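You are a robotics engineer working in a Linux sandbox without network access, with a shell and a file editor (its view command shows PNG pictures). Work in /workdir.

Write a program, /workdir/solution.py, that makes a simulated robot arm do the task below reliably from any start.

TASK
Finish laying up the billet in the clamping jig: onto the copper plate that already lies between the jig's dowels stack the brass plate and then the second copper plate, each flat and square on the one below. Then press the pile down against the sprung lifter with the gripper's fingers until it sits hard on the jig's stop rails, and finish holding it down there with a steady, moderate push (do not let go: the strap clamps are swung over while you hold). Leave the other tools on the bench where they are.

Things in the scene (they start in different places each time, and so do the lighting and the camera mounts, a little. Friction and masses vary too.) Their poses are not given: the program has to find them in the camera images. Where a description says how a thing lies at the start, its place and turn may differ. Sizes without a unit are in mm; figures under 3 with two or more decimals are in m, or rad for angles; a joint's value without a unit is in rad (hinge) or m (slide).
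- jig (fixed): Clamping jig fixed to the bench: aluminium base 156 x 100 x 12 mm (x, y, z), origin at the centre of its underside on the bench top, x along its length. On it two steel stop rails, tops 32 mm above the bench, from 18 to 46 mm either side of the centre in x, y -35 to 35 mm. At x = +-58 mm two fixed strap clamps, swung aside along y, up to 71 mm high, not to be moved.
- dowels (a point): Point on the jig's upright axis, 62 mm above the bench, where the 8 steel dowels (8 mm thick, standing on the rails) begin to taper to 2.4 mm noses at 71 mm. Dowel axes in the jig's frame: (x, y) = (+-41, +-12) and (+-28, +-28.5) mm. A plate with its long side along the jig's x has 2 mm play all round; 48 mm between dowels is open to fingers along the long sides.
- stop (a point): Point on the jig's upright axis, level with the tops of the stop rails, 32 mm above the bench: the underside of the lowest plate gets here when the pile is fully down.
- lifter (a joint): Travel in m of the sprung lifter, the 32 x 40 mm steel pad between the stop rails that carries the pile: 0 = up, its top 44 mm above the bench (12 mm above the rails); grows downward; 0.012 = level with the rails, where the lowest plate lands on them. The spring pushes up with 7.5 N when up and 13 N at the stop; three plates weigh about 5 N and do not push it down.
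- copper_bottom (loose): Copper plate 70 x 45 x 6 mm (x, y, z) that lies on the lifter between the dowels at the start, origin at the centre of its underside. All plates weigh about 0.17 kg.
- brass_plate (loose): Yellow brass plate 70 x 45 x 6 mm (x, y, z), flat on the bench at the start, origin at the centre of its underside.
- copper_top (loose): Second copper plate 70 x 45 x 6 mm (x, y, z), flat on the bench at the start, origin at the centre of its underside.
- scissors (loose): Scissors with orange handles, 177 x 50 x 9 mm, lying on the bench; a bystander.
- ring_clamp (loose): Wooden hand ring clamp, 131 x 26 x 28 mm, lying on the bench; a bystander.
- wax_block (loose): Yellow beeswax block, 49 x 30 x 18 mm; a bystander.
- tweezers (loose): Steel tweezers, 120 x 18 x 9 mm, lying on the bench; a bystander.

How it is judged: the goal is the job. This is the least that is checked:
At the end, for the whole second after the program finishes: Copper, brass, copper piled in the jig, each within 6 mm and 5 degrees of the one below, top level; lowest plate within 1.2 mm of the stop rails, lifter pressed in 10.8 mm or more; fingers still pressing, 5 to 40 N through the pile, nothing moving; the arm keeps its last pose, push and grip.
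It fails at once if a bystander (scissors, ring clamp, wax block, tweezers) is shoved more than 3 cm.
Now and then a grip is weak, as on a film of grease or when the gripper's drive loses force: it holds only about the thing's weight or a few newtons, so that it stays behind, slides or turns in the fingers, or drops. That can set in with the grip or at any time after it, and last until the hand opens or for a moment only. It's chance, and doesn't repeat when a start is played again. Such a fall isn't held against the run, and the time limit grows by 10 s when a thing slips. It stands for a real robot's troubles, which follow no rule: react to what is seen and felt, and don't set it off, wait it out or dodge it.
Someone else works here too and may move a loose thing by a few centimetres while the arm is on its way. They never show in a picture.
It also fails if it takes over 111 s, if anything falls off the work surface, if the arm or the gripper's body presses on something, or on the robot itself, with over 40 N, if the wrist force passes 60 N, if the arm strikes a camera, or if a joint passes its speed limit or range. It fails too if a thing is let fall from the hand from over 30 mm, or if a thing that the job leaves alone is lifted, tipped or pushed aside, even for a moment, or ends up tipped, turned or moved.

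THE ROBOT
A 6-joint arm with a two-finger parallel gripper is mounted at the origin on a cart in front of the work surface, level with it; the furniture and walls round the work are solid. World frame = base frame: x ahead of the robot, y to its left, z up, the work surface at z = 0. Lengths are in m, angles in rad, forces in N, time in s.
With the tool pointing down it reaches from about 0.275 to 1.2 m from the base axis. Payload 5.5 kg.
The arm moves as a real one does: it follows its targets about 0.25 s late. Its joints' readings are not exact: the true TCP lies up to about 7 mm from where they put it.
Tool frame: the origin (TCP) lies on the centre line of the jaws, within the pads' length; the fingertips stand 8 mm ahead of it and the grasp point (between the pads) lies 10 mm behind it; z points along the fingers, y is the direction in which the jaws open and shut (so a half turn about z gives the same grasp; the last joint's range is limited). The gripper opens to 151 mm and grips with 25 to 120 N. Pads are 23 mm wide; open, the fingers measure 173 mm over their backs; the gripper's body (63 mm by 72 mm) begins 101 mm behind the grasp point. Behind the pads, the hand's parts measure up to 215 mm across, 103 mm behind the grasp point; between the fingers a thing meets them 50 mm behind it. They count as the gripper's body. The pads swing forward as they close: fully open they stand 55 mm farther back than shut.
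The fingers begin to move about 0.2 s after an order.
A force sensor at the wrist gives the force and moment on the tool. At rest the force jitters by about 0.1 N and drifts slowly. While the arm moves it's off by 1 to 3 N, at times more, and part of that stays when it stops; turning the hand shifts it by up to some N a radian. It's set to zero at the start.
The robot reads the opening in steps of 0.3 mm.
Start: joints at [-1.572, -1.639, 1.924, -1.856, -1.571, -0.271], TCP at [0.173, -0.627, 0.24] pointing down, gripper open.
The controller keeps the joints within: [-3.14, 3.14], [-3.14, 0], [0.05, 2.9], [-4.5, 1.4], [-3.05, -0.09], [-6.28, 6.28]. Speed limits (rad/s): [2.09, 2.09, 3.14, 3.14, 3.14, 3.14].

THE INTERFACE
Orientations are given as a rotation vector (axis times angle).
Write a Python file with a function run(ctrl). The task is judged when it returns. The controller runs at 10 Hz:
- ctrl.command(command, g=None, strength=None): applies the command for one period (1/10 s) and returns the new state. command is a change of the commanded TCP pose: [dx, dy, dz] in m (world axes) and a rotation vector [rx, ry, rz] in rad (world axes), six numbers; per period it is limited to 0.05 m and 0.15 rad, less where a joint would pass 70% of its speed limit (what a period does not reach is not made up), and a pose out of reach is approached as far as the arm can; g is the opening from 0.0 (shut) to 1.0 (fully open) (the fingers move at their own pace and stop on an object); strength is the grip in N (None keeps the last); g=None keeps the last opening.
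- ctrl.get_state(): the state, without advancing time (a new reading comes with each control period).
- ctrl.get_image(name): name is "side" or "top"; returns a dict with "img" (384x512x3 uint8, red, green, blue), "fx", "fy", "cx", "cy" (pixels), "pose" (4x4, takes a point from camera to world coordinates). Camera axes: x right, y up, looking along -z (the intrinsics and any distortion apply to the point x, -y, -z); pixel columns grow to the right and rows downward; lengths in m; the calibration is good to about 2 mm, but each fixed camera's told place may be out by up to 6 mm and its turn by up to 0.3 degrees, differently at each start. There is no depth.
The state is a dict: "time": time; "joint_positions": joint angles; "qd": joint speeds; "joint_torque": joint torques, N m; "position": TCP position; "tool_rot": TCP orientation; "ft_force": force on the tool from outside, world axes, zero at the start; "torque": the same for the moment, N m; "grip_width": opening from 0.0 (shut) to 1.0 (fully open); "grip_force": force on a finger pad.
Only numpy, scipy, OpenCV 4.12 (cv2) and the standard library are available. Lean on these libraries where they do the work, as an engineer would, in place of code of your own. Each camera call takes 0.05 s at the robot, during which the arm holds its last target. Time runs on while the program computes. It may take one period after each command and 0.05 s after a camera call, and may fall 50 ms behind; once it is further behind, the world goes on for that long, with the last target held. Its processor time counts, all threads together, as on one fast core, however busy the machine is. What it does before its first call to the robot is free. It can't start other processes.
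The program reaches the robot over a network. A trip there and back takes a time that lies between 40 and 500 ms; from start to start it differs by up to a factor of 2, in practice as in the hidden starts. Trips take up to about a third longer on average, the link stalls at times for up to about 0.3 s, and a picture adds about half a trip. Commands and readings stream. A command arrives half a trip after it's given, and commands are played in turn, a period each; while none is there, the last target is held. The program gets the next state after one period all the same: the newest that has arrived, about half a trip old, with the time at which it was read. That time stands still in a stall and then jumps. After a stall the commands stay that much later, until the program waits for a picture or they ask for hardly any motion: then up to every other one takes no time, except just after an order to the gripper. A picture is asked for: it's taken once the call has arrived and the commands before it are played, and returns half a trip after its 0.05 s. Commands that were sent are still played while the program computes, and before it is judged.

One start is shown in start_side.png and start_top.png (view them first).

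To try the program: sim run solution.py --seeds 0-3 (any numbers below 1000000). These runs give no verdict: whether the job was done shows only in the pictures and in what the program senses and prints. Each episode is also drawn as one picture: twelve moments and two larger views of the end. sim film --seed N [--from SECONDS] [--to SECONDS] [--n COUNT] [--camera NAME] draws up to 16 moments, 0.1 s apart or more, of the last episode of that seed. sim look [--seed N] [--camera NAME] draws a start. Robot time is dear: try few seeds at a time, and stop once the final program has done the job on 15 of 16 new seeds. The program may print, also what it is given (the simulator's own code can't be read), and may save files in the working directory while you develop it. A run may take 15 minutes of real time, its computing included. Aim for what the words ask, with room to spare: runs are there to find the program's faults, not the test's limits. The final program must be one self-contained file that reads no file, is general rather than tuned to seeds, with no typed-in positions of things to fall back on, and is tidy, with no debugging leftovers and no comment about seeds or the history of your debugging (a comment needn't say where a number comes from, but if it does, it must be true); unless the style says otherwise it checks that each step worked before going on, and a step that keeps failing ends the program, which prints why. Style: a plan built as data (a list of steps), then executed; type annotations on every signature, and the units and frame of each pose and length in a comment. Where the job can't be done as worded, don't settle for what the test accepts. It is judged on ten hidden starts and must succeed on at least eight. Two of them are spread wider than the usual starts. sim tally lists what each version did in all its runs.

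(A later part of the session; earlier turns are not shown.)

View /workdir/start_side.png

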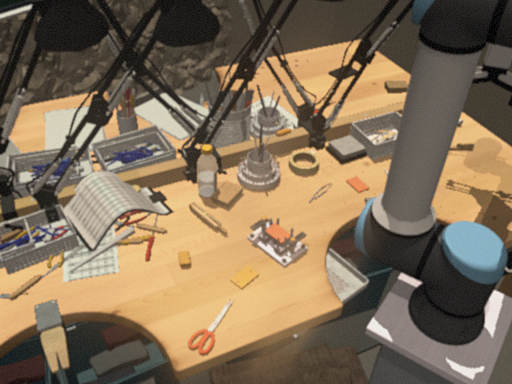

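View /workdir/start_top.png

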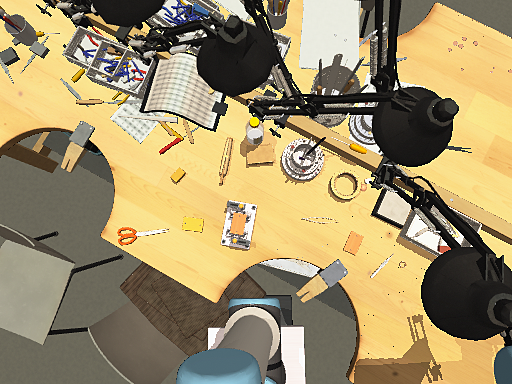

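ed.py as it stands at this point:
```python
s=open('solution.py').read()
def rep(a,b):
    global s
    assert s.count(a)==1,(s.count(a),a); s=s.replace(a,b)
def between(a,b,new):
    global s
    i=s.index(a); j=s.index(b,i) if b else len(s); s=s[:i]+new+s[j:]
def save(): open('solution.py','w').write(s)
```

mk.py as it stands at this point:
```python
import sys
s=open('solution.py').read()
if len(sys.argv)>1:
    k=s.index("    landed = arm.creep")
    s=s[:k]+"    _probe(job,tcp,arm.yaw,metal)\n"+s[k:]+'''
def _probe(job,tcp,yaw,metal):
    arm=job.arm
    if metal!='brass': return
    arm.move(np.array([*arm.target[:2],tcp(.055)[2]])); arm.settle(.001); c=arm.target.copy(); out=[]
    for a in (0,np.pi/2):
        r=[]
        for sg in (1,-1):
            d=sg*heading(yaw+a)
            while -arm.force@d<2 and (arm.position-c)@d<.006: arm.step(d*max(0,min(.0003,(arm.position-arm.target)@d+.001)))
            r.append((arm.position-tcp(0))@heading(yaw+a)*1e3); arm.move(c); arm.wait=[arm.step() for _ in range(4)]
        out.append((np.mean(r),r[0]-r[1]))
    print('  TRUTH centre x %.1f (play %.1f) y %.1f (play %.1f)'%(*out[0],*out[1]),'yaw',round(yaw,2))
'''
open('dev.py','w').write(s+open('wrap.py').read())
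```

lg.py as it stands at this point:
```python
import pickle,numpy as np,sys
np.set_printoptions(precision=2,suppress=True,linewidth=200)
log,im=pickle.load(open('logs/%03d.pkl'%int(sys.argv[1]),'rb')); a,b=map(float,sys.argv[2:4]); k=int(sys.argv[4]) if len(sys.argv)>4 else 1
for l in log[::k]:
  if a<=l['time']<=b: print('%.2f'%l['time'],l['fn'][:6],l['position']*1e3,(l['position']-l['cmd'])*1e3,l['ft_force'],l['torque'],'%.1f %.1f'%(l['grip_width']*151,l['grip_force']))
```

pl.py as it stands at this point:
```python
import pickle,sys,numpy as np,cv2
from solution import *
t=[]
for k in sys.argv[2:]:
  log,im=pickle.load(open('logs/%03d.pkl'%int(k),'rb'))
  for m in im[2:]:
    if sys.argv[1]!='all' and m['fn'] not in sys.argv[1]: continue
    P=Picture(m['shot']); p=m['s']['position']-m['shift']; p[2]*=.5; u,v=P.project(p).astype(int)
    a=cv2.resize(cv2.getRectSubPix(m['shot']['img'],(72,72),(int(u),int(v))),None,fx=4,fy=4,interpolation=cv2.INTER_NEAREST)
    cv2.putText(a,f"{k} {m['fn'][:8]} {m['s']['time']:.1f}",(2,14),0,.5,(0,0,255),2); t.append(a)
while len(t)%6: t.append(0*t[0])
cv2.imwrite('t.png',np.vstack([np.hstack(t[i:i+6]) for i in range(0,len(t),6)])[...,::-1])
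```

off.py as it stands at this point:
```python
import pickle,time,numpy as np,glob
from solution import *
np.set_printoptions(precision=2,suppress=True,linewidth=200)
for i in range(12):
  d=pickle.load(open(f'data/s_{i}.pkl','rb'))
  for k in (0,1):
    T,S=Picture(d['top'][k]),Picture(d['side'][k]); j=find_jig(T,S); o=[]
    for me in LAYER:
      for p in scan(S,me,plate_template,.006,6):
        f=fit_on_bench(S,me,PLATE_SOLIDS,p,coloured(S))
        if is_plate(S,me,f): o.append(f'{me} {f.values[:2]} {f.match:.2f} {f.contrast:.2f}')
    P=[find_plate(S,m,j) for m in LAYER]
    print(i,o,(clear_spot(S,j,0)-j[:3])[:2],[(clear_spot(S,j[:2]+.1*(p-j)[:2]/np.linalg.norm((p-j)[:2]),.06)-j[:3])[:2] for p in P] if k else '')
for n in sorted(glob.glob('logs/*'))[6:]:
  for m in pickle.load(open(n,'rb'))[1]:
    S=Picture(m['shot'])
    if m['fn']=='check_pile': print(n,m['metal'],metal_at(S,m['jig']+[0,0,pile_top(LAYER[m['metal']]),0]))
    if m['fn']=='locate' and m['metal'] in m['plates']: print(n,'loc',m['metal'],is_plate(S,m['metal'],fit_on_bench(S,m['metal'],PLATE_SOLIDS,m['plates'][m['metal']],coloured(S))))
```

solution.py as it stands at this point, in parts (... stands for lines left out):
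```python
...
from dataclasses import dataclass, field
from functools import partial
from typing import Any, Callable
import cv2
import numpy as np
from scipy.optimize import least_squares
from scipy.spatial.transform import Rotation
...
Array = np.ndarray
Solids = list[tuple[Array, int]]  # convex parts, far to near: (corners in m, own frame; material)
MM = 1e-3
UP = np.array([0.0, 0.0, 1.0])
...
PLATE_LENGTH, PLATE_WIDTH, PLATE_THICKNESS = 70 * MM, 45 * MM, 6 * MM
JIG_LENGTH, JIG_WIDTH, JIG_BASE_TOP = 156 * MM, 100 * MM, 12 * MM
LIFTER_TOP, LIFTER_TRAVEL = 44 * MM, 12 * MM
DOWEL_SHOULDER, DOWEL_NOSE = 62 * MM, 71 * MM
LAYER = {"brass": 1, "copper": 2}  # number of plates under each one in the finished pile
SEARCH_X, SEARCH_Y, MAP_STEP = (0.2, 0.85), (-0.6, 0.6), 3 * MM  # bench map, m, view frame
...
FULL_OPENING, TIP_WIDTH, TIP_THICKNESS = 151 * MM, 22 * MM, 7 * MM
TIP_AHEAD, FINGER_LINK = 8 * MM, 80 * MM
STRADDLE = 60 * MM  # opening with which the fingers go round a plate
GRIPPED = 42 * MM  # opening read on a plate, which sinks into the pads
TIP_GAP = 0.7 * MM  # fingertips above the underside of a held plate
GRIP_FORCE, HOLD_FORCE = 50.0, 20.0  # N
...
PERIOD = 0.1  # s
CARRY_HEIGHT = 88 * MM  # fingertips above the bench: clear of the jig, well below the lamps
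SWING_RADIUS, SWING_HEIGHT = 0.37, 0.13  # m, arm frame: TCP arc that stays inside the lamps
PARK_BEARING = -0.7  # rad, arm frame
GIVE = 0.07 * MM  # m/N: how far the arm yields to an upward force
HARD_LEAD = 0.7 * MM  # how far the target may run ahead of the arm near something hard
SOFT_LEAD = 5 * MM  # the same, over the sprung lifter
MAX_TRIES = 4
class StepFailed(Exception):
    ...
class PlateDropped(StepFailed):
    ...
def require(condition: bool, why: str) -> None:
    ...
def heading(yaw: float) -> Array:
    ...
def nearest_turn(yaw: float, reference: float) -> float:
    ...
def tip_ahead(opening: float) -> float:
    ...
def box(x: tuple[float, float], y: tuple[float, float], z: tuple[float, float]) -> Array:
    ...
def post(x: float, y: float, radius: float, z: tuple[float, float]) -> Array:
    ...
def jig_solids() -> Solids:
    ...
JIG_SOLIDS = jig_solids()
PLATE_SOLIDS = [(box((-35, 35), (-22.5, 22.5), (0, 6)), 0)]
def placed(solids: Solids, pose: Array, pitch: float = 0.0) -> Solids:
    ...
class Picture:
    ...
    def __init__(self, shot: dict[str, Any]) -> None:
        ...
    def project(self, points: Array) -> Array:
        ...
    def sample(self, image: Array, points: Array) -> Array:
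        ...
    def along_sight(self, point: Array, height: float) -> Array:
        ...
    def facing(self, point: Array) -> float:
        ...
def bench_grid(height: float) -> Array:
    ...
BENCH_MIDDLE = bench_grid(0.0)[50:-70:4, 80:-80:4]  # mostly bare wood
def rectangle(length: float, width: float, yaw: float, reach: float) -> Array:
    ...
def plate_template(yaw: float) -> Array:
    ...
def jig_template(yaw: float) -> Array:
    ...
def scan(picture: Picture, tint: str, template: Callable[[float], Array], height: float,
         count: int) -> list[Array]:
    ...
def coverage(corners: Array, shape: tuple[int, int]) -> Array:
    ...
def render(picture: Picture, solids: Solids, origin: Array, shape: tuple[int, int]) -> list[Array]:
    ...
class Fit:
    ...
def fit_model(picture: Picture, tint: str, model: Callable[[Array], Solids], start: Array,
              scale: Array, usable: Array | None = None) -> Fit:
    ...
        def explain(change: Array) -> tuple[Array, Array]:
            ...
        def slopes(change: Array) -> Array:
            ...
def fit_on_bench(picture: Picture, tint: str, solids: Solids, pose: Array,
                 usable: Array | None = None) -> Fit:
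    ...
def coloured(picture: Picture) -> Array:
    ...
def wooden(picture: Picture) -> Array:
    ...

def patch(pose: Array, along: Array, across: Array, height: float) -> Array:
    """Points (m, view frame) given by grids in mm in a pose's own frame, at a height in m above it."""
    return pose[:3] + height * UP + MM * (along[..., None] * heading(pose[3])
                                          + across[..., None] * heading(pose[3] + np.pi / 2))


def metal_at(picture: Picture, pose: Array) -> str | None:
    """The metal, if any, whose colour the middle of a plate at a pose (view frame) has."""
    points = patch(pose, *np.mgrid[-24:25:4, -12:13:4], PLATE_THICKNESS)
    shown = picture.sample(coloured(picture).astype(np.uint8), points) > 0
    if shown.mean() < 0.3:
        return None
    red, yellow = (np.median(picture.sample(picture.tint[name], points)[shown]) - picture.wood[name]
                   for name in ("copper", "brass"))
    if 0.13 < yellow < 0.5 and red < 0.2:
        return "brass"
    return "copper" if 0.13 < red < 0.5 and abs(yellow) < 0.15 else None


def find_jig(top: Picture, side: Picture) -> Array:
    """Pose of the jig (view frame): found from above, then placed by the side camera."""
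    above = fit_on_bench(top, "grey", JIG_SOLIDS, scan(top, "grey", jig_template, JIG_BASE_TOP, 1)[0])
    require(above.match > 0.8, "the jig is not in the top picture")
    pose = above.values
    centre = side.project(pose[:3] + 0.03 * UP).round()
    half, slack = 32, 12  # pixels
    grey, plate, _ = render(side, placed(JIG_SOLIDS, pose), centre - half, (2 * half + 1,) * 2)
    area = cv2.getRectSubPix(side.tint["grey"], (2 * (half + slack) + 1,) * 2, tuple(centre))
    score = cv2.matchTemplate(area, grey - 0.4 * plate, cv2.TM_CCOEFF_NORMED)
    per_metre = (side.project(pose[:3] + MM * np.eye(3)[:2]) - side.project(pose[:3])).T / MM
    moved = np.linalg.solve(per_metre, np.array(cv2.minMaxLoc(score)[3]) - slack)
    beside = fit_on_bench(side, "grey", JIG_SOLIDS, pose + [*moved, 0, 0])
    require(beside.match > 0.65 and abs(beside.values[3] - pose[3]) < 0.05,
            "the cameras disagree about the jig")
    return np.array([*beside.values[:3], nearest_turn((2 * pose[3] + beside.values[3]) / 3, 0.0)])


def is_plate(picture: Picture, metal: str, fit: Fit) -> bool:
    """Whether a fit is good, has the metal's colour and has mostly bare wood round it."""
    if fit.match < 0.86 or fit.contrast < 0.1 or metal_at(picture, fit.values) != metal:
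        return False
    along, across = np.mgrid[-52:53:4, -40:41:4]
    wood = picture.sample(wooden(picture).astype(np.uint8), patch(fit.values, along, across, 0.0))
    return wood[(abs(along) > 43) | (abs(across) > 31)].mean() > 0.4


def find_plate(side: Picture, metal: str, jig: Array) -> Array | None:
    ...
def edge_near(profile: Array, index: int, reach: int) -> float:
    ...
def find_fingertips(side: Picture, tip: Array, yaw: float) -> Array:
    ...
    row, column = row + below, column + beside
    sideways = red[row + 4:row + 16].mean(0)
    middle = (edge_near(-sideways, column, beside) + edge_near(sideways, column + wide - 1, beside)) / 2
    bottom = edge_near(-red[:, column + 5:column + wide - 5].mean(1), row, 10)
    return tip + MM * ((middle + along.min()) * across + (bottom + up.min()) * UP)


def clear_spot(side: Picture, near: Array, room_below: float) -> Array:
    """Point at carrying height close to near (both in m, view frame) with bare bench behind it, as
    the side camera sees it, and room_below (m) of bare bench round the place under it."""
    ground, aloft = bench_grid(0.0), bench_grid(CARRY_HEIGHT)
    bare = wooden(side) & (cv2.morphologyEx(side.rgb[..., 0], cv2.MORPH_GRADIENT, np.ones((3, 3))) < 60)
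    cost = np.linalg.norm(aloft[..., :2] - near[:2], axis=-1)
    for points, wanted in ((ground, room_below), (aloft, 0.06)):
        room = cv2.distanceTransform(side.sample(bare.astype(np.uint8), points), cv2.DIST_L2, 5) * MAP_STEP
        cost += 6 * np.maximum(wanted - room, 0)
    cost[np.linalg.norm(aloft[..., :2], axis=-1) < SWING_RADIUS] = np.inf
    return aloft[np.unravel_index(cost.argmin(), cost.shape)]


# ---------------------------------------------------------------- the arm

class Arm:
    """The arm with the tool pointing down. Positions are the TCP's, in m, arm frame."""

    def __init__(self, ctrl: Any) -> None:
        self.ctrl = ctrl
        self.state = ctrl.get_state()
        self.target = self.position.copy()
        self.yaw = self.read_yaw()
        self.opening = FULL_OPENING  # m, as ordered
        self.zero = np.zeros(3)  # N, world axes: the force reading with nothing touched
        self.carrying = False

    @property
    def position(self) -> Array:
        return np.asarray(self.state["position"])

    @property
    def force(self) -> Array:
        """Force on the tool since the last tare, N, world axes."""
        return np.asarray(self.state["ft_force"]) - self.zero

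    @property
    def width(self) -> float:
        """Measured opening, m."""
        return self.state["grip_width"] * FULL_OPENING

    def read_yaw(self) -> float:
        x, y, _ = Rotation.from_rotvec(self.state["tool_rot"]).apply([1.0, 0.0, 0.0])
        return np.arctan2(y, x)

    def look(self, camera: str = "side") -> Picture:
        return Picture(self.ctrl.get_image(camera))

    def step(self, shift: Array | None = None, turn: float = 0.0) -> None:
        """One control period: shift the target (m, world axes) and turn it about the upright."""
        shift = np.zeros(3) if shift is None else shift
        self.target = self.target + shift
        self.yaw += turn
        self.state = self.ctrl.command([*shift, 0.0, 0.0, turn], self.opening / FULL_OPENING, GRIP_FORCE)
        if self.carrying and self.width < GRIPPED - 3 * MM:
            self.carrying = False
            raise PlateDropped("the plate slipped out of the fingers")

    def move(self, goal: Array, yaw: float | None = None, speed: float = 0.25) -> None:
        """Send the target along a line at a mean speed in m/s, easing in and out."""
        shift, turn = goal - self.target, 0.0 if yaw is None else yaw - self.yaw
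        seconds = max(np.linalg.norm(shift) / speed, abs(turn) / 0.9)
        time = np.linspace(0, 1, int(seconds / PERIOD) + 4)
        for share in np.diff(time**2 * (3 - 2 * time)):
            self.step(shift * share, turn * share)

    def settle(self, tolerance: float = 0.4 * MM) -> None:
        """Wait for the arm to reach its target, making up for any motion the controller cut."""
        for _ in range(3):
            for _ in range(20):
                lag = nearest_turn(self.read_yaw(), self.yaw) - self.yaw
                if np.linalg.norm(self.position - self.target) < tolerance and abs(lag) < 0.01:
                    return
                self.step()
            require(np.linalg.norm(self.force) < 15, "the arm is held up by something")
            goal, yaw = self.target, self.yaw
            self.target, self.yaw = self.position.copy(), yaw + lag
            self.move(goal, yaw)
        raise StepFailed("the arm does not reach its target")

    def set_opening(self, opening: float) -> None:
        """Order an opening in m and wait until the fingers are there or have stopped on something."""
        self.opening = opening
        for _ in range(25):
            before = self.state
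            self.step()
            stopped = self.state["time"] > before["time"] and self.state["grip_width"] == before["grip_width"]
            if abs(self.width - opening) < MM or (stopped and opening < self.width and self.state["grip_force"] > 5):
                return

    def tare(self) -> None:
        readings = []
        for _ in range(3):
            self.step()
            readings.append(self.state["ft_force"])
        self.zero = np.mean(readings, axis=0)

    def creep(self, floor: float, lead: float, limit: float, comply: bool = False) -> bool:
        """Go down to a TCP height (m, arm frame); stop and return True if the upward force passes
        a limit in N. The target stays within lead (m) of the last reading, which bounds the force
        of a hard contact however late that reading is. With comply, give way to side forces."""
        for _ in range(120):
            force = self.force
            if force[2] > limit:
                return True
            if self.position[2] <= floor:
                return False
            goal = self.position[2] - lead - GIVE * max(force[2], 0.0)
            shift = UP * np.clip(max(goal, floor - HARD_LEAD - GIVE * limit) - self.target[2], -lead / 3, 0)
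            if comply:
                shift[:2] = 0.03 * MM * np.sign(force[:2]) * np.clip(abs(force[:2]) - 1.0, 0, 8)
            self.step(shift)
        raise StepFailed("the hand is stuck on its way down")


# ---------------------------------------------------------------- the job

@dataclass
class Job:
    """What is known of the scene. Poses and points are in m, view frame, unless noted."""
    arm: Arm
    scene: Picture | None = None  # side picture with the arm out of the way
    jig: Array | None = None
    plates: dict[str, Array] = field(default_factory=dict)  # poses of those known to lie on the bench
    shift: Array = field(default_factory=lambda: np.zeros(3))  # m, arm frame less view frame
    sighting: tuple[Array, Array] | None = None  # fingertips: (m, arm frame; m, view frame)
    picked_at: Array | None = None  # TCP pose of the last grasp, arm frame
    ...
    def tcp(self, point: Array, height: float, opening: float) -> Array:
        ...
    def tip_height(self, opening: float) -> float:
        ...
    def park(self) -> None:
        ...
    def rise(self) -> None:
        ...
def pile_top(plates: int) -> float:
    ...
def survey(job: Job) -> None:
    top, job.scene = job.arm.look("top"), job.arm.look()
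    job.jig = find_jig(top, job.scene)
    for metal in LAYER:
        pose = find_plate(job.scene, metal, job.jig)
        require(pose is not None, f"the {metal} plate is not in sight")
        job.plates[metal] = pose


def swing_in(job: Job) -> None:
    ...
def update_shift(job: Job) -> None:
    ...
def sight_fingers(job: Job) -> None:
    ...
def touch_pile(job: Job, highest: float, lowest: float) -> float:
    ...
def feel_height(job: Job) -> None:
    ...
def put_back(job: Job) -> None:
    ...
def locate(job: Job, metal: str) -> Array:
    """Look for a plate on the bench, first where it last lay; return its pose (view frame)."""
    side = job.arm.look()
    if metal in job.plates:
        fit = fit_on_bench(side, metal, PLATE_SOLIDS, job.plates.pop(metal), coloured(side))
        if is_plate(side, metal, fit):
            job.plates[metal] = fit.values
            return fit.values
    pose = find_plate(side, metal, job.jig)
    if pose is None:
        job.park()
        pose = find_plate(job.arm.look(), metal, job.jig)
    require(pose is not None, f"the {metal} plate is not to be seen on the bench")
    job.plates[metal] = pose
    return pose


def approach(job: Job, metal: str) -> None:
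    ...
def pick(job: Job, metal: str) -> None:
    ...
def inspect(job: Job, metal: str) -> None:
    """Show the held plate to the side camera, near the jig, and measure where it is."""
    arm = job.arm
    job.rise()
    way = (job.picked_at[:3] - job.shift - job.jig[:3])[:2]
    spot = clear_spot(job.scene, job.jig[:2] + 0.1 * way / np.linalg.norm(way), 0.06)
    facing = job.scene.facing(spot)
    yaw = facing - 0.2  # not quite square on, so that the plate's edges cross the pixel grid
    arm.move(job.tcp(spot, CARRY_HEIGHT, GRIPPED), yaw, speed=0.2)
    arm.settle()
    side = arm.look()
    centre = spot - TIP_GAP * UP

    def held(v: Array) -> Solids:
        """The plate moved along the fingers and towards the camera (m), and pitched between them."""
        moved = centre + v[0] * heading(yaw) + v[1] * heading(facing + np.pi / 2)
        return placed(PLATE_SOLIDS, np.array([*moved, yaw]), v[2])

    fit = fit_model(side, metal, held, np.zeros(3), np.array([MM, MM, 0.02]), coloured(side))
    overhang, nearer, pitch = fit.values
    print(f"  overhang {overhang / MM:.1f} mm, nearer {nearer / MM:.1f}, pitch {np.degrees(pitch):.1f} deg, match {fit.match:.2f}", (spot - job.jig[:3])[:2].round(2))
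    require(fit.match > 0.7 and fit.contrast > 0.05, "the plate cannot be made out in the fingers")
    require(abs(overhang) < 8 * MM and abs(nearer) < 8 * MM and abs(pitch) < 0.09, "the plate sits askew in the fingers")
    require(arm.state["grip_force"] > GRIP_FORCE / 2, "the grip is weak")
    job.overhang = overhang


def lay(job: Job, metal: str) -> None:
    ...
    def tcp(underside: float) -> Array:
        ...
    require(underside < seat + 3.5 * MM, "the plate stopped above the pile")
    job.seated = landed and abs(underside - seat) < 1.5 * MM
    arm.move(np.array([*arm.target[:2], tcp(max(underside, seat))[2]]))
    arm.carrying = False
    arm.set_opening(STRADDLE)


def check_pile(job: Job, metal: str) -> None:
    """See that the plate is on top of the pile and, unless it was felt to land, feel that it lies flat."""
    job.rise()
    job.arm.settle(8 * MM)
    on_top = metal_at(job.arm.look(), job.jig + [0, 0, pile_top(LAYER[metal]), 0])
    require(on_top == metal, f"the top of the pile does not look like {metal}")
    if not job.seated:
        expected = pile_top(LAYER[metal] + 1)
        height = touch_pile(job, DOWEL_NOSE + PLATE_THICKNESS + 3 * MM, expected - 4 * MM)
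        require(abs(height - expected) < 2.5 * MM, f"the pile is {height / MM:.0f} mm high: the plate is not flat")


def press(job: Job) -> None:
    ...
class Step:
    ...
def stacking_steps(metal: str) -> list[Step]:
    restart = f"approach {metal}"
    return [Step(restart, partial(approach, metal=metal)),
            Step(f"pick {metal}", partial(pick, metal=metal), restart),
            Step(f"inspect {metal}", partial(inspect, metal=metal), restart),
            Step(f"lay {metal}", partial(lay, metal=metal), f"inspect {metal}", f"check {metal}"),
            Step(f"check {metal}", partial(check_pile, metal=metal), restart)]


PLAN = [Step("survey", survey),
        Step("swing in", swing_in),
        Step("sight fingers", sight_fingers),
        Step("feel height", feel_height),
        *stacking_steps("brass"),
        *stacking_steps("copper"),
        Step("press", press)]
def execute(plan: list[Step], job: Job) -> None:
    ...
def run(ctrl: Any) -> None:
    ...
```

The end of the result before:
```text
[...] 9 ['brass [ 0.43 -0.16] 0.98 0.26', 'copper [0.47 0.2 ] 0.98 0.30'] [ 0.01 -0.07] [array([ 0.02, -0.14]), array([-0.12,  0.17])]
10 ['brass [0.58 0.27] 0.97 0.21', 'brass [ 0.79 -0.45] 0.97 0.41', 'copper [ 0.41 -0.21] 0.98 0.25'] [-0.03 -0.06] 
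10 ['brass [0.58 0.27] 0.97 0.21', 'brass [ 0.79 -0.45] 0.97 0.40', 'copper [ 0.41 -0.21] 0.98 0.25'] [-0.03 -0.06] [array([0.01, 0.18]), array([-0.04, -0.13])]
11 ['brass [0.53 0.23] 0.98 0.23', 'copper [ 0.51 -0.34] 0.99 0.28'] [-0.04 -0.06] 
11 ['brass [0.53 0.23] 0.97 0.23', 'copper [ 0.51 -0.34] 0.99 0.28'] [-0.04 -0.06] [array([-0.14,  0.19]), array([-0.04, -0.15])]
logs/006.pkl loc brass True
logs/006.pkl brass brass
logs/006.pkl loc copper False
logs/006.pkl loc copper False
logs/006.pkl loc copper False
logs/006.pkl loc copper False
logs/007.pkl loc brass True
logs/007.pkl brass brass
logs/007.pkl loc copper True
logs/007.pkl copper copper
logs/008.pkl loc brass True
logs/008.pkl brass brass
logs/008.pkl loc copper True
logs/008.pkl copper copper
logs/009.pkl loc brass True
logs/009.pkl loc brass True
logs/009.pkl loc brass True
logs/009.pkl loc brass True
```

```bash
cd /workdir; python3 - <<'E'
from ed import *
between("def metal_at","def find_jig",'''def metal_share(picture: Picture, metal: str, pose: Array) -> float:
    """Share of the top of a plate at a pose (view frame) that shows a metal's colour."""
    points = patch(pose, *np.mgrid[-28:29:4, -16:17:4], PLATE_THICKNESS)
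    red, yellow = (picture.sample(picture.tint[name], points) - picture.wood[name] for name in ("copper", "brass"))
    if metal == "brass":
        return float(np.mean((yellow > 0.12) & (yellow < 0.5) & (red < 0.2)))
    return float(np.mean((red > 0.12) & (red < 0.5) & (abs(yellow) < 0.17)))


''')
rep("metal_at(picture, fit.values) != metal","metal_share(picture, metal, fit.values) < 0.75")
between("    on_top = metal_at","    if not job.seated",'''    side = job.arm.look()
    shares = {name: metal_share(side, name, job.jig + [0, 0, pile_top(LAYER[metal]), 0]) for name in LAYER}
    require(shares[metal] > max(0.15, 0.6 * sum(shares.values())), f"the top of the pile does not look like {metal}")
''')
between("def clear_spot","    cost = np.linalg",'''def clear_spot(side: Picture, near: Array, room_below: float, vacated: Array | None = None) -> Array:
    """Point at carrying height close to near with bare bench behind it, as the side camera sees it,
    and room_below of bare bench round the place under it. A plate at the pose vacated has been
    taken away since the picture. All in m, view frame."""
    ground, aloft = bench_grid(0.0), bench_grid(CARRY_HEIGHT)
    bare = wooden(side) & (cv2.morphologyEx(side.rgb[..., 0], cv2.MORPH_GRADIENT, np.ones((3, 3))) < 60)
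    bare = bare.astype(np.uint8)
    if vacated is not None:
        outline = patch(vacated, np.array([-46, 46, 46, -46]), np.array([-36, -36, 36, 36]), PLATE_THICKNESS / 2)
        cv2.fillConvexPoly(bare, side.project(outline).round().astype(np.int32), 1)
''')
rep("side.sample(bare.astype(np.uint8), points)","side.sample(bare, points)")
rep("    picked_at: Array","    first_seen: dict[str, Array] = field(default_factory=dict)  # their poses in the scene picture\n    picked_at: Array")
rep("        job.plates[metal] = pose\n\n\ndef swing","        job.plates[metal] = job.first_seen[metal] = pose\n\n\ndef swing")
rep("np.linalg.norm(way), 0.06)","np.linalg.norm(way), 0.055, job.first_seen[metal])")
save()
E
sed -i "s/,.06)-j/,.055,p)-j/; s/metal_at(S,m\['jig'\]+\[0,0,pile_top(LAYER\[m\['metal'\]\]),0\])/[metal_share(S,q,m['jig']+[0,0,pile_top(LAYER[m['metal']]),0]) for q in LAYER]/; s/{f.contrast:.2f}/{metal_share(S,me,f.values):.2f}/; s/in (0,1):/in (1,):/; s/if is_plate(S,me,f):/if f.match>.8 and metal_share(S,me,f.values)>.3:/" off.py; python3 off.py;  python3 mk.py probe; sim run dev.py --seeds 0,1,4,5 | grep -v ' s  [a-z]'
```

```text
0 ['brass [ 0.48 -0.23] 0.98 1.00', 'copper [0.59 0.14] 0.98 1.00', 'copper [ 0.57 -0.11] 0.99 0.97'] [-0.03 -0.05] [array([-0.11, -0.09]), array([0.02, 0.17])]
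1 ['brass [0.39 0.21] 0.97 1.00', 'copper [ 0.58 -0.17] 0.93 1.00', 'copper [ 0.5  -0.12] 0.96 0.99'] [-0.02 -0.09] [array([-0.06,  0.19]), array([0.1 , 0.11])]
2 ['brass [ 0.48 -0.11] 0.99 1.00', 'copper [0.57 0.18] 0.99 1.00', 'copper [0.52 0.03] 0.99 0.98'] [ 0.05 -0.06] [array([-0.01, -0.14]), array([0.02, 0.16])]
3 ['brass [ 0.57 -0.2 ] 0.98 1.00', 'copper [0.45 0.25] 0.99 1.00', 'copper [ 0.58 -0.03] 0.99 0.99'] [-0.11 -0.07] [array([-0.07, -0.15]), array([-0.05,  0.18])]
4 ['brass [0.47 0.22] 0.97 1.00', 'copper [ 0.41 -0.22] 0.97 1.00', 'copper [ 0.54 -0.11] 0.99 0.99'] [-0.03 -0.06] [array([-0.  ,  0.19]), array([-0.1 , -0.08])]
5 ['brass [ 0.56 -0.2 ] 0.98 1.00', 'copper [0.57 0.17] 0.96 1.00', 'copper [ 0.58 -0.1 ] 0.98 0.99'] [-0.13 -0.06] [array([-0.1 , -0.12]), array([0.  , 0.18])]
6 ['brass [ 0.43 -0.25] 0.98 1.00', 'copper [0.42 0.23] 0.98 1.00', 'copper [ 0.6 -0. ] 0.99 0.99'] [-0.04 -0.07] [array([-0.1, -0.1]), array([-0.07,  0.19])]
7 ['brass [0.45 0.11] 0.98 1.00', 'brass [ 0.81 -0.45] 0.99 0.33', 'copper [ 0.48 -0.15] 0.99 1.00', 'copper [0.64 0.09] 0.98 1.00'] [-0.03 -0.07] [array([-0.1 , -0.11]), array([-0.08, -0.13])]
8 ['brass [ 0.47 -0.2 ] 0.98 1.00', 'brass [ 0.8  -0.47] 0.98 0.33', 'copper [0.46 0.1 ] 0.97 1.00', 'copper [ 0.59 -0.08] 0.99 0.96'] [-0.03 -0.09] [array([-0.09, -0.12]), array([-0.04,  0.19])]
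9 ['brass [ 0.43 -0.16] 0.98 1.00', 'copper [0.47 0.2 ] 0.98 1.00', 'copper [ 0.49 -0.01] 0.97 0.99'] [ 0.01 -0.07] [array([-0.01, -0.17]), array([-0.01,  0.19])]
10 ['brass [0.58 0.27] 0.97 1.00', 'brass [ 0.79 -0.45] 0.97 0.36', 'copper [ 0.41 -0.21] 0.98 1.00', 'copper [ 0.53 -0.08] 0.99 0.99'] [-0.03 -0.06] [array([0.01, 0.18]), array([-0.05, -0.15])]
11 ['brass [0.53 0.23] 0.97 1.00', 'brass [ 0.81 -0.46] 0.98 0.34', 'copper [ 0.51 -0.34] 0.99 1.00', 'copper [0.57 0.01] 0.99 0.98'] [-0.04 -0.06] [array([-0.03,  0.18]), array([-0.04, -0.14])]
logs/006.pkl loc brass True
logs/006.pkl brass [0.7777777777777778, 0.044444444444444446]
logs/006.pkl loc copper False
logs/006.pkl loc copper False
logs/006.pkl loc copper False
logs/006.pkl loc copper False
logs/007.pkl loc brass True
logs/007.pkl brass [0.6296296296296297, 0.0]
logs/007.pkl loc copper True
logs/007.pkl copper [0.0, 0.7481481481481481]
logs/008.pkl loc brass True
logs/008.pkl brass [0.9333333333333333, 0.0]
logs/008.pkl loc copper True
logs/008.pkl copper [0.0, 0.8666666666666667]
logs/009.pkl loc brass True
logs/009.pkl loc brass True
logs/009.pkl loc brass True
logs/009.pkl loc brass True
seed 0: ran (75.48 s, 0.34 s of it while the program computed)
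  peaks (forces smoothed over 0.04 s; joint_speed as a share of its limit): {'wrist_N': 31.05, 'joint_speed': 0.44}
  printed:
      bench -0.1
      overhang 0.7 mm, nearer 0.6, pitch -1.0 deg, match 0.96 [-0.11 -0.09]
      TRUTH centre x 2.2 (play 4.1) y 1.1 (play 3.9) yaw -0.34
      landed True 0.9 mm, slid [ 0.19020947 -0.00450119]
      bench 0.1
      overhang 1.0 mm, nearer 0.9, pitch -1.4 deg, match 0.98 [0.02 0.17]
      landed True 0.6 mm, slid [-0.52886426  0.00484888]
      pile -0.2 mm from the expected stop, held with 17.8 N [-3.15874343  1.42859178 17.76303208]
    Done: the pile is held down on the rails.
    shift [ 10.38818447 -15.35642976   4.54053408] jig [ 0.54311451 -0.07247209  0.         -0.34468085]
    logs/011.pkl
seed 1: ran (73.68 s, 0.34 s of it while the program computed)
  peaks (forces smoothed over 0.04 s; joint_speed as a share of its limit): {'wrist_N': 24.05, 'joint_speed': 0.43}
  printed:
      bench -0.3
      overhang 1.3 mm, nearer 0.4, pitch 1.4 deg, match 0.90 [-0.06  0.19]
      TRUTH centre x -0.7 (play 4.4) y -0.0 (play 4.4) yaw 0.31
      landed True 0.7 mm, slid [0. 0.]
      bench 0.5
      overhang -3.0 mm, nearer 1.4, pitch 0.4 deg, match 0.97 [0.1  0.11]
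      landed True 0.7 mm, slid [5.55111512e-14 0.00000000e+00]
      pile -0.2 mm from the expected stop, held with 17.9 N [-0.9708163   1.12332553 17.85160659]
    Done: the pile is held down on the rails.
    shift [3.72738083 1.10871279 4.31013056] jig [ 0.47981273 -0.07605523  0.          0.31194864]
    logs/010.pkl
seed 4: ran (80.07 s, 0.37 s of it while the program computed)
  peaks (forces smoothed over 0.04 s; joint_speed as a share of its limit): {'wrist_N': 23.1, 'joint_speed': 0.52}
  printed:
      bench -0.2
      failed: the plate slipped out of the fingers
      bench -0.2
      overhang -5.1 mm, nearer -0.6, pitch 1.1 deg, match 0.78 [0.03 0.17]
      TRUTH centre x -1.3 (play 4.2) y 1.6 (play 4.5) yaw -0.3
      landed True 1.1 mm, slid [0. 0.]
      bench -0.4
      overhang 1.6 mm, nearer -1.4, pitch -2.3 deg, match 0.84 [-0.1  -0.08]
      landed True 0.4 mm, slid [0.00000000e+00 1.38777878e-14]
      pile -0.2 mm from the expected stop, held with 20.2 N [-3.66932934  1.52733275 20.22250731]
    Done: the pile is held down on the rails.
    shift [ 4.8179093  -9.17689319  4.46497963] jig [ 0.51874759 -0.06467708  0.         -0.29805369]
    logs/013.pkl
seed 5: ran (79.42 s, 0.43 s of it while the program computed)
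  peaks (forces smoothed over 0.04 s; joint_speed as a share of its limit): {'wrist_N': 32.41, 'joint_speed': 0.41}
  printed:
      bench 0.0
      overhang 0.3 mm, nearer -1.1, pitch -2.9 deg, match 0.96 [-0.1  -0.12]
      TRUTH centre x 0.6 (play 4.3) y 0.2 (play 4.4) yaw -0.15
      landed True 0.7 mm, slid [ 0.0000000e+00 -6.9388939e-15]
      bench -0.0
      overhang -0.5 mm, nearer -0.1, pitch -2.4 deg, match 0.93 [0.   0.18]
      landed True 0.6 mm, slid [0. 0.]
      pile -0.2 mm from the expected stop, held with 17.7 N [-3.4023643   2.01209    17.71719519]
    Done: the pile is held down on the rails.
    shift [ 1.30083417 -2.67582076  4.55160884] jig [ 0.55205891 -0.05876369  0.         -0.15408095]
    logs/012.pkl
seed 0 drawn, picture: /workdir/pics/film_28_0.png
seed 1 drawn, picture: /workdir/pics/film_28_1.png
seed 4 drawn, picture: /workdir/pics/film_28_4.png
seed 5 drawn, picture: /workdir/pics/film_28_5.png
4 run
```

```bash
cd /workdir; cat > pk.py <<'E'
import pickle,sys,numpy as np
for k in sys.argv[1:]:
    log,im=pickle.load(open('logs/%03d.pkl'%int(k),'rb')); F=np.array([np.linalg.norm(l['ft_force']) for l in log])
    print(k,[(round(l['time'],1),round(F[i]),round(l['position'][2]*1e3)) for i,l in enumerate(log[:-1]) if F[i]>12 and F[i]==F[max(0,i-12):i+12].max()])
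E
python3 pk.py 10 11 12 13; python3 lg.py 12 73 80 2; python3 pl.py 'locate pick inspect' 13 12
```

View /workdir/t.png

View /workdir/pics/film_28_5.png

```text
10 [(22.9, 35, 10), (52.7, 34, 11), (71.1, 24, 62)]
11 [(54.2, 32, 10), (70.3, 31, 62), (72.9, 18, 62)]
12 [(22.1, 31, 10), (56.2, 19, 6), (74.7, 32, 62), (77.4, 19, 62)]
13 [(21.4, 15, 6), (29.8, 14, 6), (59.6, 15, 6), (78.2, 23, 62)]
73.14 creep [553.55 -61.54  64.97] [ 0.18 -0.08  1.7 ] [-2.83  0.31  7.23] [0.35 1.06 0.01] 0.0 3.5
73.34 creep [553.57 -61.54  64.24] [ 0.2  -0.08  1.6 ] [-2.69  0.59  7.46] [0.35 1.07 0.01] 0.0 3.6
73.54 creep [553.55 -61.55  63.62] [ 0.18 -0.09  1.25] [-2.66  0.34  7.69] [0.37 1.13 0.  ] 0.0 3.8
73.74 creep [553.56 -61.56  63.05] [ 0.19 -0.1   0.83] [-3.05  0.63  8.08] [0.4  1.17 0.01] 0.0 3.9
73.94 creep [553.57 -61.55  62.79] [ 0.2  -0.08  0.97] [-3.38  0.45  8.1 ] [0.4  1.21 0.01] 0.0 4.0
74.14 creep [553.59 -61.59  62.54] [ 0.22 -0.13  0.99] [-3.53  0.8   9.  ] [ 0.45  1.34 -0.  ] 0.0 4.6
74.34 press [553.66 -61.61  62.43] [ 0.32 -0.16  1.1 ] [-8.11  2.14 18.09] [ 1.07  3.16 -0.  ] 0.0 9.0
74.54 press [553.7  -61.65  62.37] [ 0.44 -0.22  1.05] [-12.15   3.79  25.94] [1.62 4.8  0.  ] 0.0 13.0
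74.74 press [553.74 -61.67  62.34] [ 0.58 -0.27  0.96] [-13.69   4.14  29.08] [1.84 5.41 0.01] 0.0 14.5
74.94 press [553.73 -61.66  62.35] [ 0.69 -0.3   0.89] [-12.68   3.92  28.04] [1.74 5.02 0.02] 0.0 14.0
75.14 press [553.69 -61.65  62.38] [ 0.75 -0.33  0.87] [-10.37   3.37  24.56] [1.46 4.08 0.01] 0.0 12.3
75.34 press [553.63 -61.62  62.36] [ 0.77 -0.33  0.83] [-7.71  2.69 20.84] [1.15 3.02 0.01] 0.0 10.4
75.54 press [553.62 -61.63  62.4 ] [ 0.83 -0.36  0.87] [-5.66  2.09 17.78] [0.88 2.15 0.01] 0.0 8.9
75.74 press [553.58 -61.63  62.4 ] [ 0.83 -0.37  0.89] [-4.2  1.6 15.9] [0.71 1.58 0.01] 0.0 7.9
75.94 press [553.58 -61.6   62.43] [ 0.87 -0.36  0.96] [-3.45  1.39 15.03] [0.62 1.27 0.01] 0.0 7.5
76.14 press [553.56 -61.59  62.4 ] [ 0.88 -0.36  0.98] [-3.2   1.22 15.03] [0.58 1.17 0.01] 0.0 7.5
76.34 press [553.55 -61.61  62.4 ] [ 0.9  -0.39  1.02] [-3.08  1.22 15.45] [0.6  1.21 0.01] 0.0 7.8
76.54 press [553.56 -61.6   62.42] [ 0.93 -0.38  1.08] [-3.41  1.53 16.34] [0.66 1.31 0.01] 0.0 8.2
76.74 press [553.53 -61.61  62.37] [ 0.94 -0.4   1.06] [-3.64  1.42 17.07] [0.7  1.42 0.01] 0.0 8.6
76.94 press [553.55 -61.61  62.39] [ 0.99 -0.42  1.11] [-3.82  1.71 17.68] [0.75 1.48 0.  ] 0.0 8.9
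77.14 press [553.53 -61.6   62.37] [ 1.   -0.42  1.11] [-3.8   1.69 18.08] [0.76 1.48 0.  ] 0.0 9.1
77.34 press [553.53 -61.59  62.37] [ 1.03 -0.43  1.13] [-3.75  1.74 18.08] [0.74 1.44 0.  ] 0.0 9.1
77.54 press [553.53 -61.6   62.37] [ 1.06 -0.46  1.14] [-3.61  1.61 18.19] [0.72 1.37 0.01] 0.0 9.1
77.74 press [553.51 -61.57  62.36] [ 1.08 -0.44  1.16] [-3.28  1.49 18.16] [0.69 1.29 0.  ] 0.0 9.1
77.94 press [553.51 -61.59  62.37] [ 1.11 -0.48  1.18] [-3.19  1.75 18.12] [0.66 1.22 0.  ] 0.0 9.1
```

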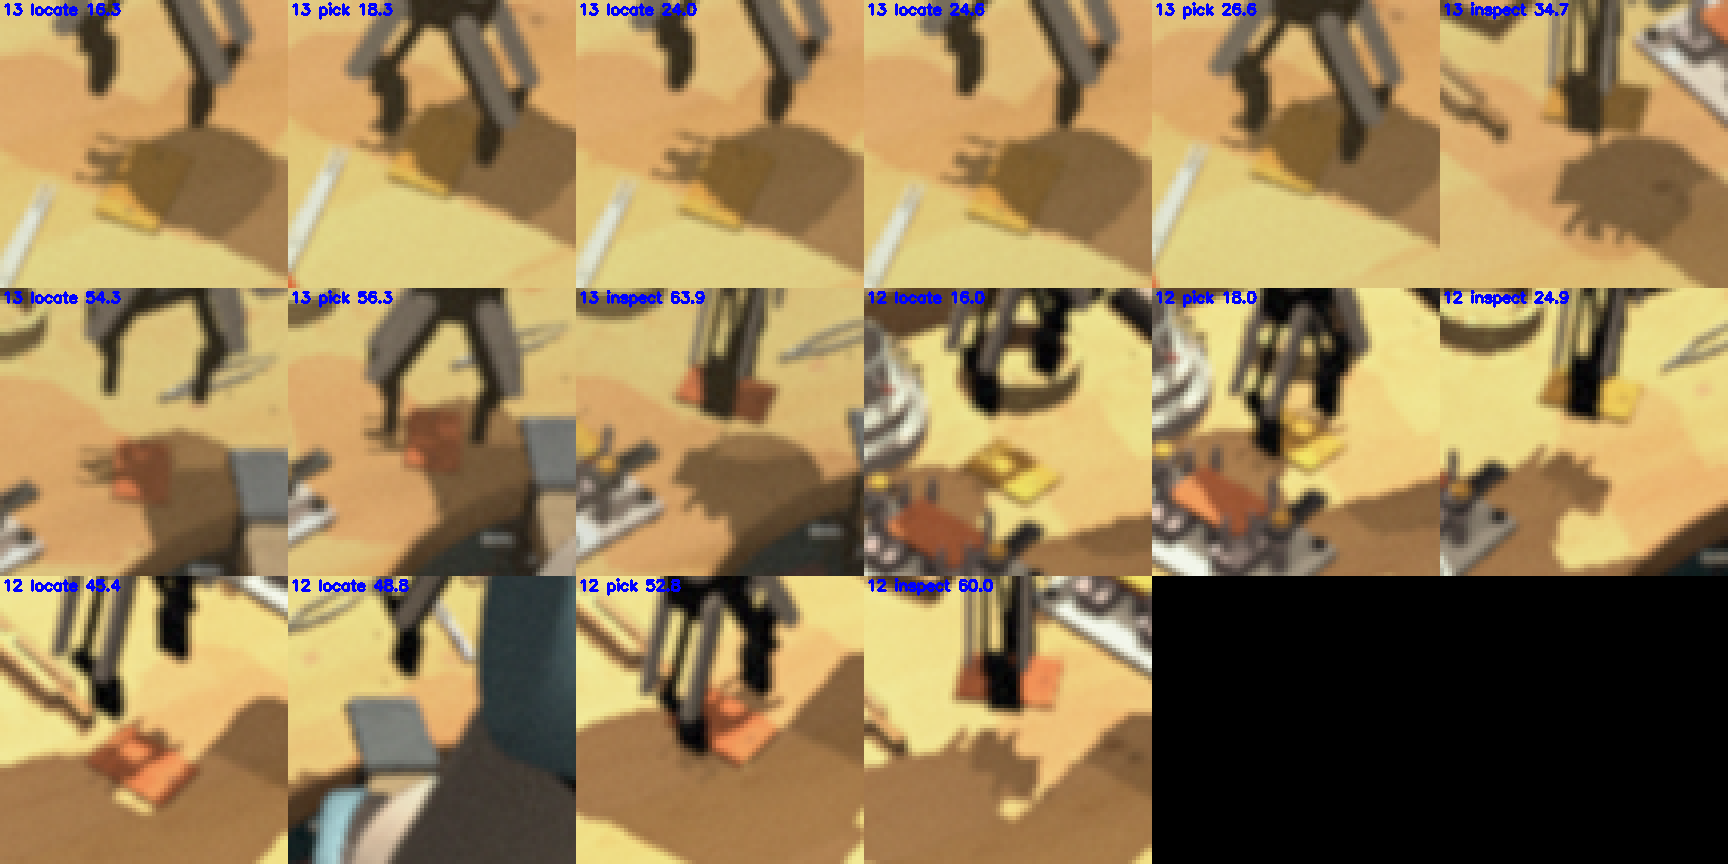

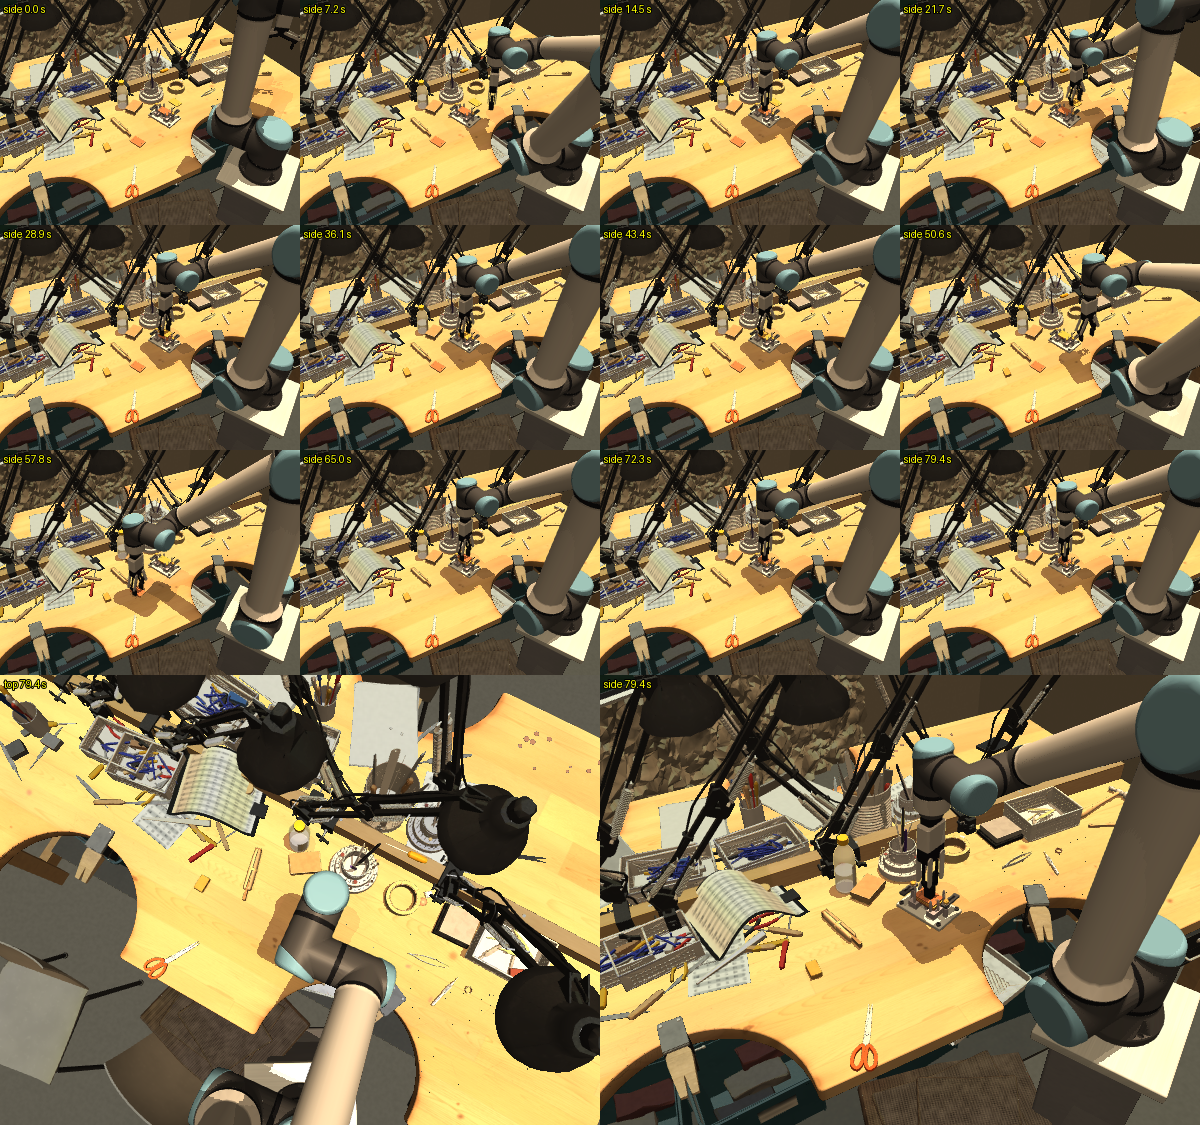

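```bash
cd /workdir; python3 lg.py 10 22 23.5;  python3 lg.py 11 53.6 54.6; cat > ev3.py <<'E'
import pickle,glob,sys,numpy as np
import solution as S_
from solution import *
np.set_printoptions(precision=2,suppress=True,linewidth=200)
for n in sorted(glob.glob('logs/*'))[int(sys.argv[1]):]:
  im=pickle.load(open(n,'rb'))[1]
  print(n,np.percentile(im[1]['shot']['img'].reshape(-1,3),1,axis=0),Picture(im[1]['shot']).wood)
  for m in im:
    P=Picture(m['shot']); me=m['metal']
    if m['fn'] in('locate','pick') and me in m['plates']:
        f=fit_on_bench(P,me,PLATE_SOLIDS,m['plates'][me],coloured(P)); al,ac=np.mgrid[-52:53:4,-40:41:4]
        w=P.sample(wooden(P).astype(np.uint8),patch(f.values,al,ac,0))[(abs(al)>43)|(abs(ac)>31)].mean()
        print('  ',m['fn'],me,(f.values-m['plates'][me])*[1e3,1e3,0,57],'m %.2f c %.2f share %.2f wood %.2f'%(f.match,f.contrast,metal_share(P,me,f.values),w))
    if m['fn']=='check_pile': print('   pile',me,np.array([metal_share(P,q,m['jig']+[0,0,pile_top(LAYER[me]),0]) for q in LAYER]))
    if m['fn']=='inspect':
        yaw=m['yaw']; c=m['s']['position']-m['shift']; c[2]=CARRY_HEIGHT-TIP_GAP
        f=fit_model(P,me,lambda v:placed(PLATE_SOLIDS,np.array([*(c+v[0]*heading(yaw)+v[1]*heading(yaw+.2+np.pi/2)),yaw]),v[2]),np.zeros(3),np.array([MM,MM,.02]),coloured(P))
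        print('   inspect',me,f.values*[1e3,1e3,57],'m %.2f c %.2f'%(f.match,f.contrast))
E
python3 ev3.py 10
```

```text
22.03 settle [396.05 212.71   6.05] [-0.06  0.   -3.68] [ 0.07  0.52 -0.37] [0.02 0.   0.  ] 60.1 0.0
22.13 settle [396.06 212.71   6.99] [-0.05  0.01 -2.74] [ 0.39  0.71 -0.23] [ 0.02 -0.02  0.02] 60.1 0.0
22.23 settle [396.11 212.71   8.14] [-0.    0.   -1.59] [0.53 0.61 0.12] [ 0.02 -0.03  0.  ] 60.1 0.0
22.33 settle [396.13 212.71   8.91] [ 0.02  0.01 -0.82] [0.18 0.62 0.42] [ 0.02 -0.01  0.01] 60.1 0.0
22.43 settle [396.16 212.72   9.36] [ 0.05  0.01 -0.37] [0.25 0.58 0.27] [ 0.03 -0.02  0.01] 60.1 0.0
22.53 set_op [396.15 212.72   9.57] [ 0.03  0.02 -0.16] [0.1  0.74 0.23] [ 0.03 -0.03  0.01] 60.1 0.0
22.63 set_op [396.11 212.71   9.65] [ 0.    0.   -0.08] [0.02 0.65 0.3 ] [ 0.03 -0.02  0.01] 60.1 0.0
22.73 set_op [396.1  212.7    9.69] [-0.01 -0.   -0.04] [0.06 0.63 0.13] [ 0.04 -0.02  0.01] 60.1 0.0
22.83 set_op [396.13 212.7    9.72] [ 0.02 -0.   -0.  ] [0.21 0.8  0.19] [ 0.04 -0.03  0.01] 58.4 0.0
22.93 set_op [396.11 212.73   9.73] [-0.    0.02  0.01] [-11.52  -1.49  33.26] [-1.11  4.18 -0.01] 43.6 28.0
23.03 set_op [396.82 212.79  10.28] [0.71 0.08 0.55] [-1.56  0.65 10.72] [-0.01  0.67  0.02] 41.9 50.2
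23.13 set_op [396.81 212.79  10.29] [0.7  0.09 0.56] [-1.5   0.67 10.74] [-0.01  0.65  0.03] 41.9 50.2
23.23 move [396.8  212.79  10.27] [ 0.69  0.09 -1.91] [-1.43  0.68 10.74] [-0.01  0.64  0.02] 41.9 50.2
23.33 move [396.82 212.79  10.28] [ 0.71  0.08 -8.56] [-1.5   0.74 10.81] [-0.01  0.63  0.02] 41.9 50.2
23.43 move [396.78 212.79  10.41] [  0.67   0.09 -18.25] [1.31 1.34 2.96] [ 0.15 -0.43  0.  ] 41.9 51.0
53.67 settle [603.   122.85  10.06] [ 0.02 -0.02 -0.38] [-0.77 -0.11 -0.15] [-0.    0.01  0.  ] 60.1 0.0
53.77 set_op [602.99 122.86  10.26] [ 0.02 -0.02 -0.18] [-1.1  -0.39 -0.39] [0.   0.02 0.01] 60.1 0.0
53.87 set_op [603.   122.85  10.36] [ 0.02 -0.02 -0.08] [-0.92 -0.57 -0.33] [-0.    0.02  0.01] 60.1 0.0
53.97 set_op [602.97 122.85  10.4 ] [-0.01 -0.03 -0.04] [-0.9  -0.48 -0.4 ] [-0.    0.01  0.  ] 60.1 0.0
54.07 set_op [603.01 122.86  10.46] [ 0.03 -0.01  0.02] [-0.91 -0.54 -0.28] [ 0.01 -0.    0.02] 58.4 0.0
54.17 set_op [603.04 122.85  10.48] [ 0.06 -0.03  0.04] [-11.53  -2.57  29.27] [-0.26  3.68  0.  ] 43.6 27.9
54.27 set_op [603.68 122.79  11.05] [ 0.71 -0.09  0.61] [-1.36 -0.51  8.07] [-0.02  0.24  0.  ] 41.9 51.4
54.37 set_op [603.68 122.8   11.03] [ 0.7  -0.07  0.59] [-1.36 -0.27  7.92] [-0.03  0.21  0.01] 41.9 51.4
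54.47 move [603.67 122.79  11.04] [ 0.7  -0.08 -1.84] [-1.29 -0.25  7.78] [-0.01  0.2   0.01] 41.9 51.4
54.57 move [603.67 122.8   11.03] [ 0.69 -0.08 -8.48] [-1.33 -0.31  7.85] [-0.01  0.2   0.02] 41.9 51.4
logs/010.pkl [16. 15. 14.] {'copper': 0.2185964584350586, 'brass': 0.44026756286621094, 'grey': -0.6612352728843689}
   locate brass [ 0.01  0.27  0.   -0.01] m 0.96 c 0.23 share 0.99 wood 0.98
   pick brass [ 0.21  0.32  0.   -0.08] m 0.93 c 0.21 share 0.53 wood 0.97
   inspect brass [2.19 0.08 1.39] m 0.90 c 0.18
   pile brass [0.76 0.07]
   locate copper [-0.06  0.27  0.    0.07] m 0.95 c 0.31 share 1.00 wood 0.90
   pick copper [ 0.42 -0.85  0.   -3.99] m 0.95 c 0.31 share 0.89 wood 0.77
   inspect copper [-2.38  1.52  0.43] m 0.97 c 0.33
   pile copper [0.   0.79]
logs/011.pkl [15. 15. 14.] {'copper': 0.2318347990512848, 'brass': 0.3976733088493347, 'grey': -0.6310566663742065}
   locate brass [0.39 1.36 0.   0.59] m 0.97 c 0.28 share 1.00 wood 1.00
   pick brass [-1.32 -0.92  0.   -3.93] m 0.96 c 0.27 share 0.89 wood 0.94
   inspect brass [ 0.62  1.12 -1.02] m 0.96 c 0.25
   pile brass [0.92 0.  ]
   locate copper [0.02 0.04 0.   0.41] m 0.98 c 0.29 share 1.00 wood 1.00
   pick copper [ 0.04  0.24  0.   -0.35] m 0.97 c 0.28 share 0.60 wood 0.91
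   inspect copper [ 0.81 -1.73 -1.38] m 0.98 c 0.29
   pile copper [0.   0.93]
logs/012.pkl [7. 7. 6.] {'copper': 0.08474469184875488, 'brass': 0.4514716863632202, 'grey': -0.5437517166137695}
   locate brass [-0.8   0.57  0.    0.56] m 0.96 c 0.29 share 0.90 wood 0.86
   pick brass [ 1.38 -0.33  0.    0.92] m 0.97 c 0.31 share 0.63 wood 0.59
   inspect brass [ 0.13 -0.92 -2.95] m 0.96 c 0.28
   pile brass [0.65 0.04]
   locate copper [-1.79 -0.32  0.    0.83] m 0.86 c 0.26 share 1.00 wood 0.31
   pick copper [ 2.98 -0.31  0.   -1.71] m 0.88 c 0.24 share 0.76 wood 0.14
   inspect copper [-0.67 -0.77 -2.49] m 0.93 c 0.37
   pile copper [0.   0.87]
logs/013.pkl [18. 17. 14.] {'copper': 0.13605548441410065, 'brass': 0.43006980419158936, 'grey': -0.5674090385437012}
   locate brass [0.14 1.32 0.   0.12] m 0.93 c 0.20 share 1.00 wood 0.64
   pick brass [-0.54 -0.04  0.   -1.32] m 0.92 c 0.20 share 1.00 wood 0.70
   locate brass [ 0.21 -0.21  0.    0.22] m 0.93 c 0.20 share 1.00 wood 0.67
   pick brass [-0.18  0.28  0.   -0.1 ] m 0.92 c 0.20 share 1.00 wood 0.70
   inspect brass [-5.14 -2.38  0.97] m 0.78 c 0.15
   pile brass [0.87 0.36]
   locate copper [ 0.72  0.4   0.   -1.28] m 0.92 c 0.22 share 1.00 wood 0.93
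   pick copper [-0.61  0.3   0.   -1.19] m 0.92 c 0.23 share 1.00 wood 0.87
   inspect copper [ 1.93 -0.98 -2.68] m 0.84 c 0.26
   pile copper [0.  0.9]
```

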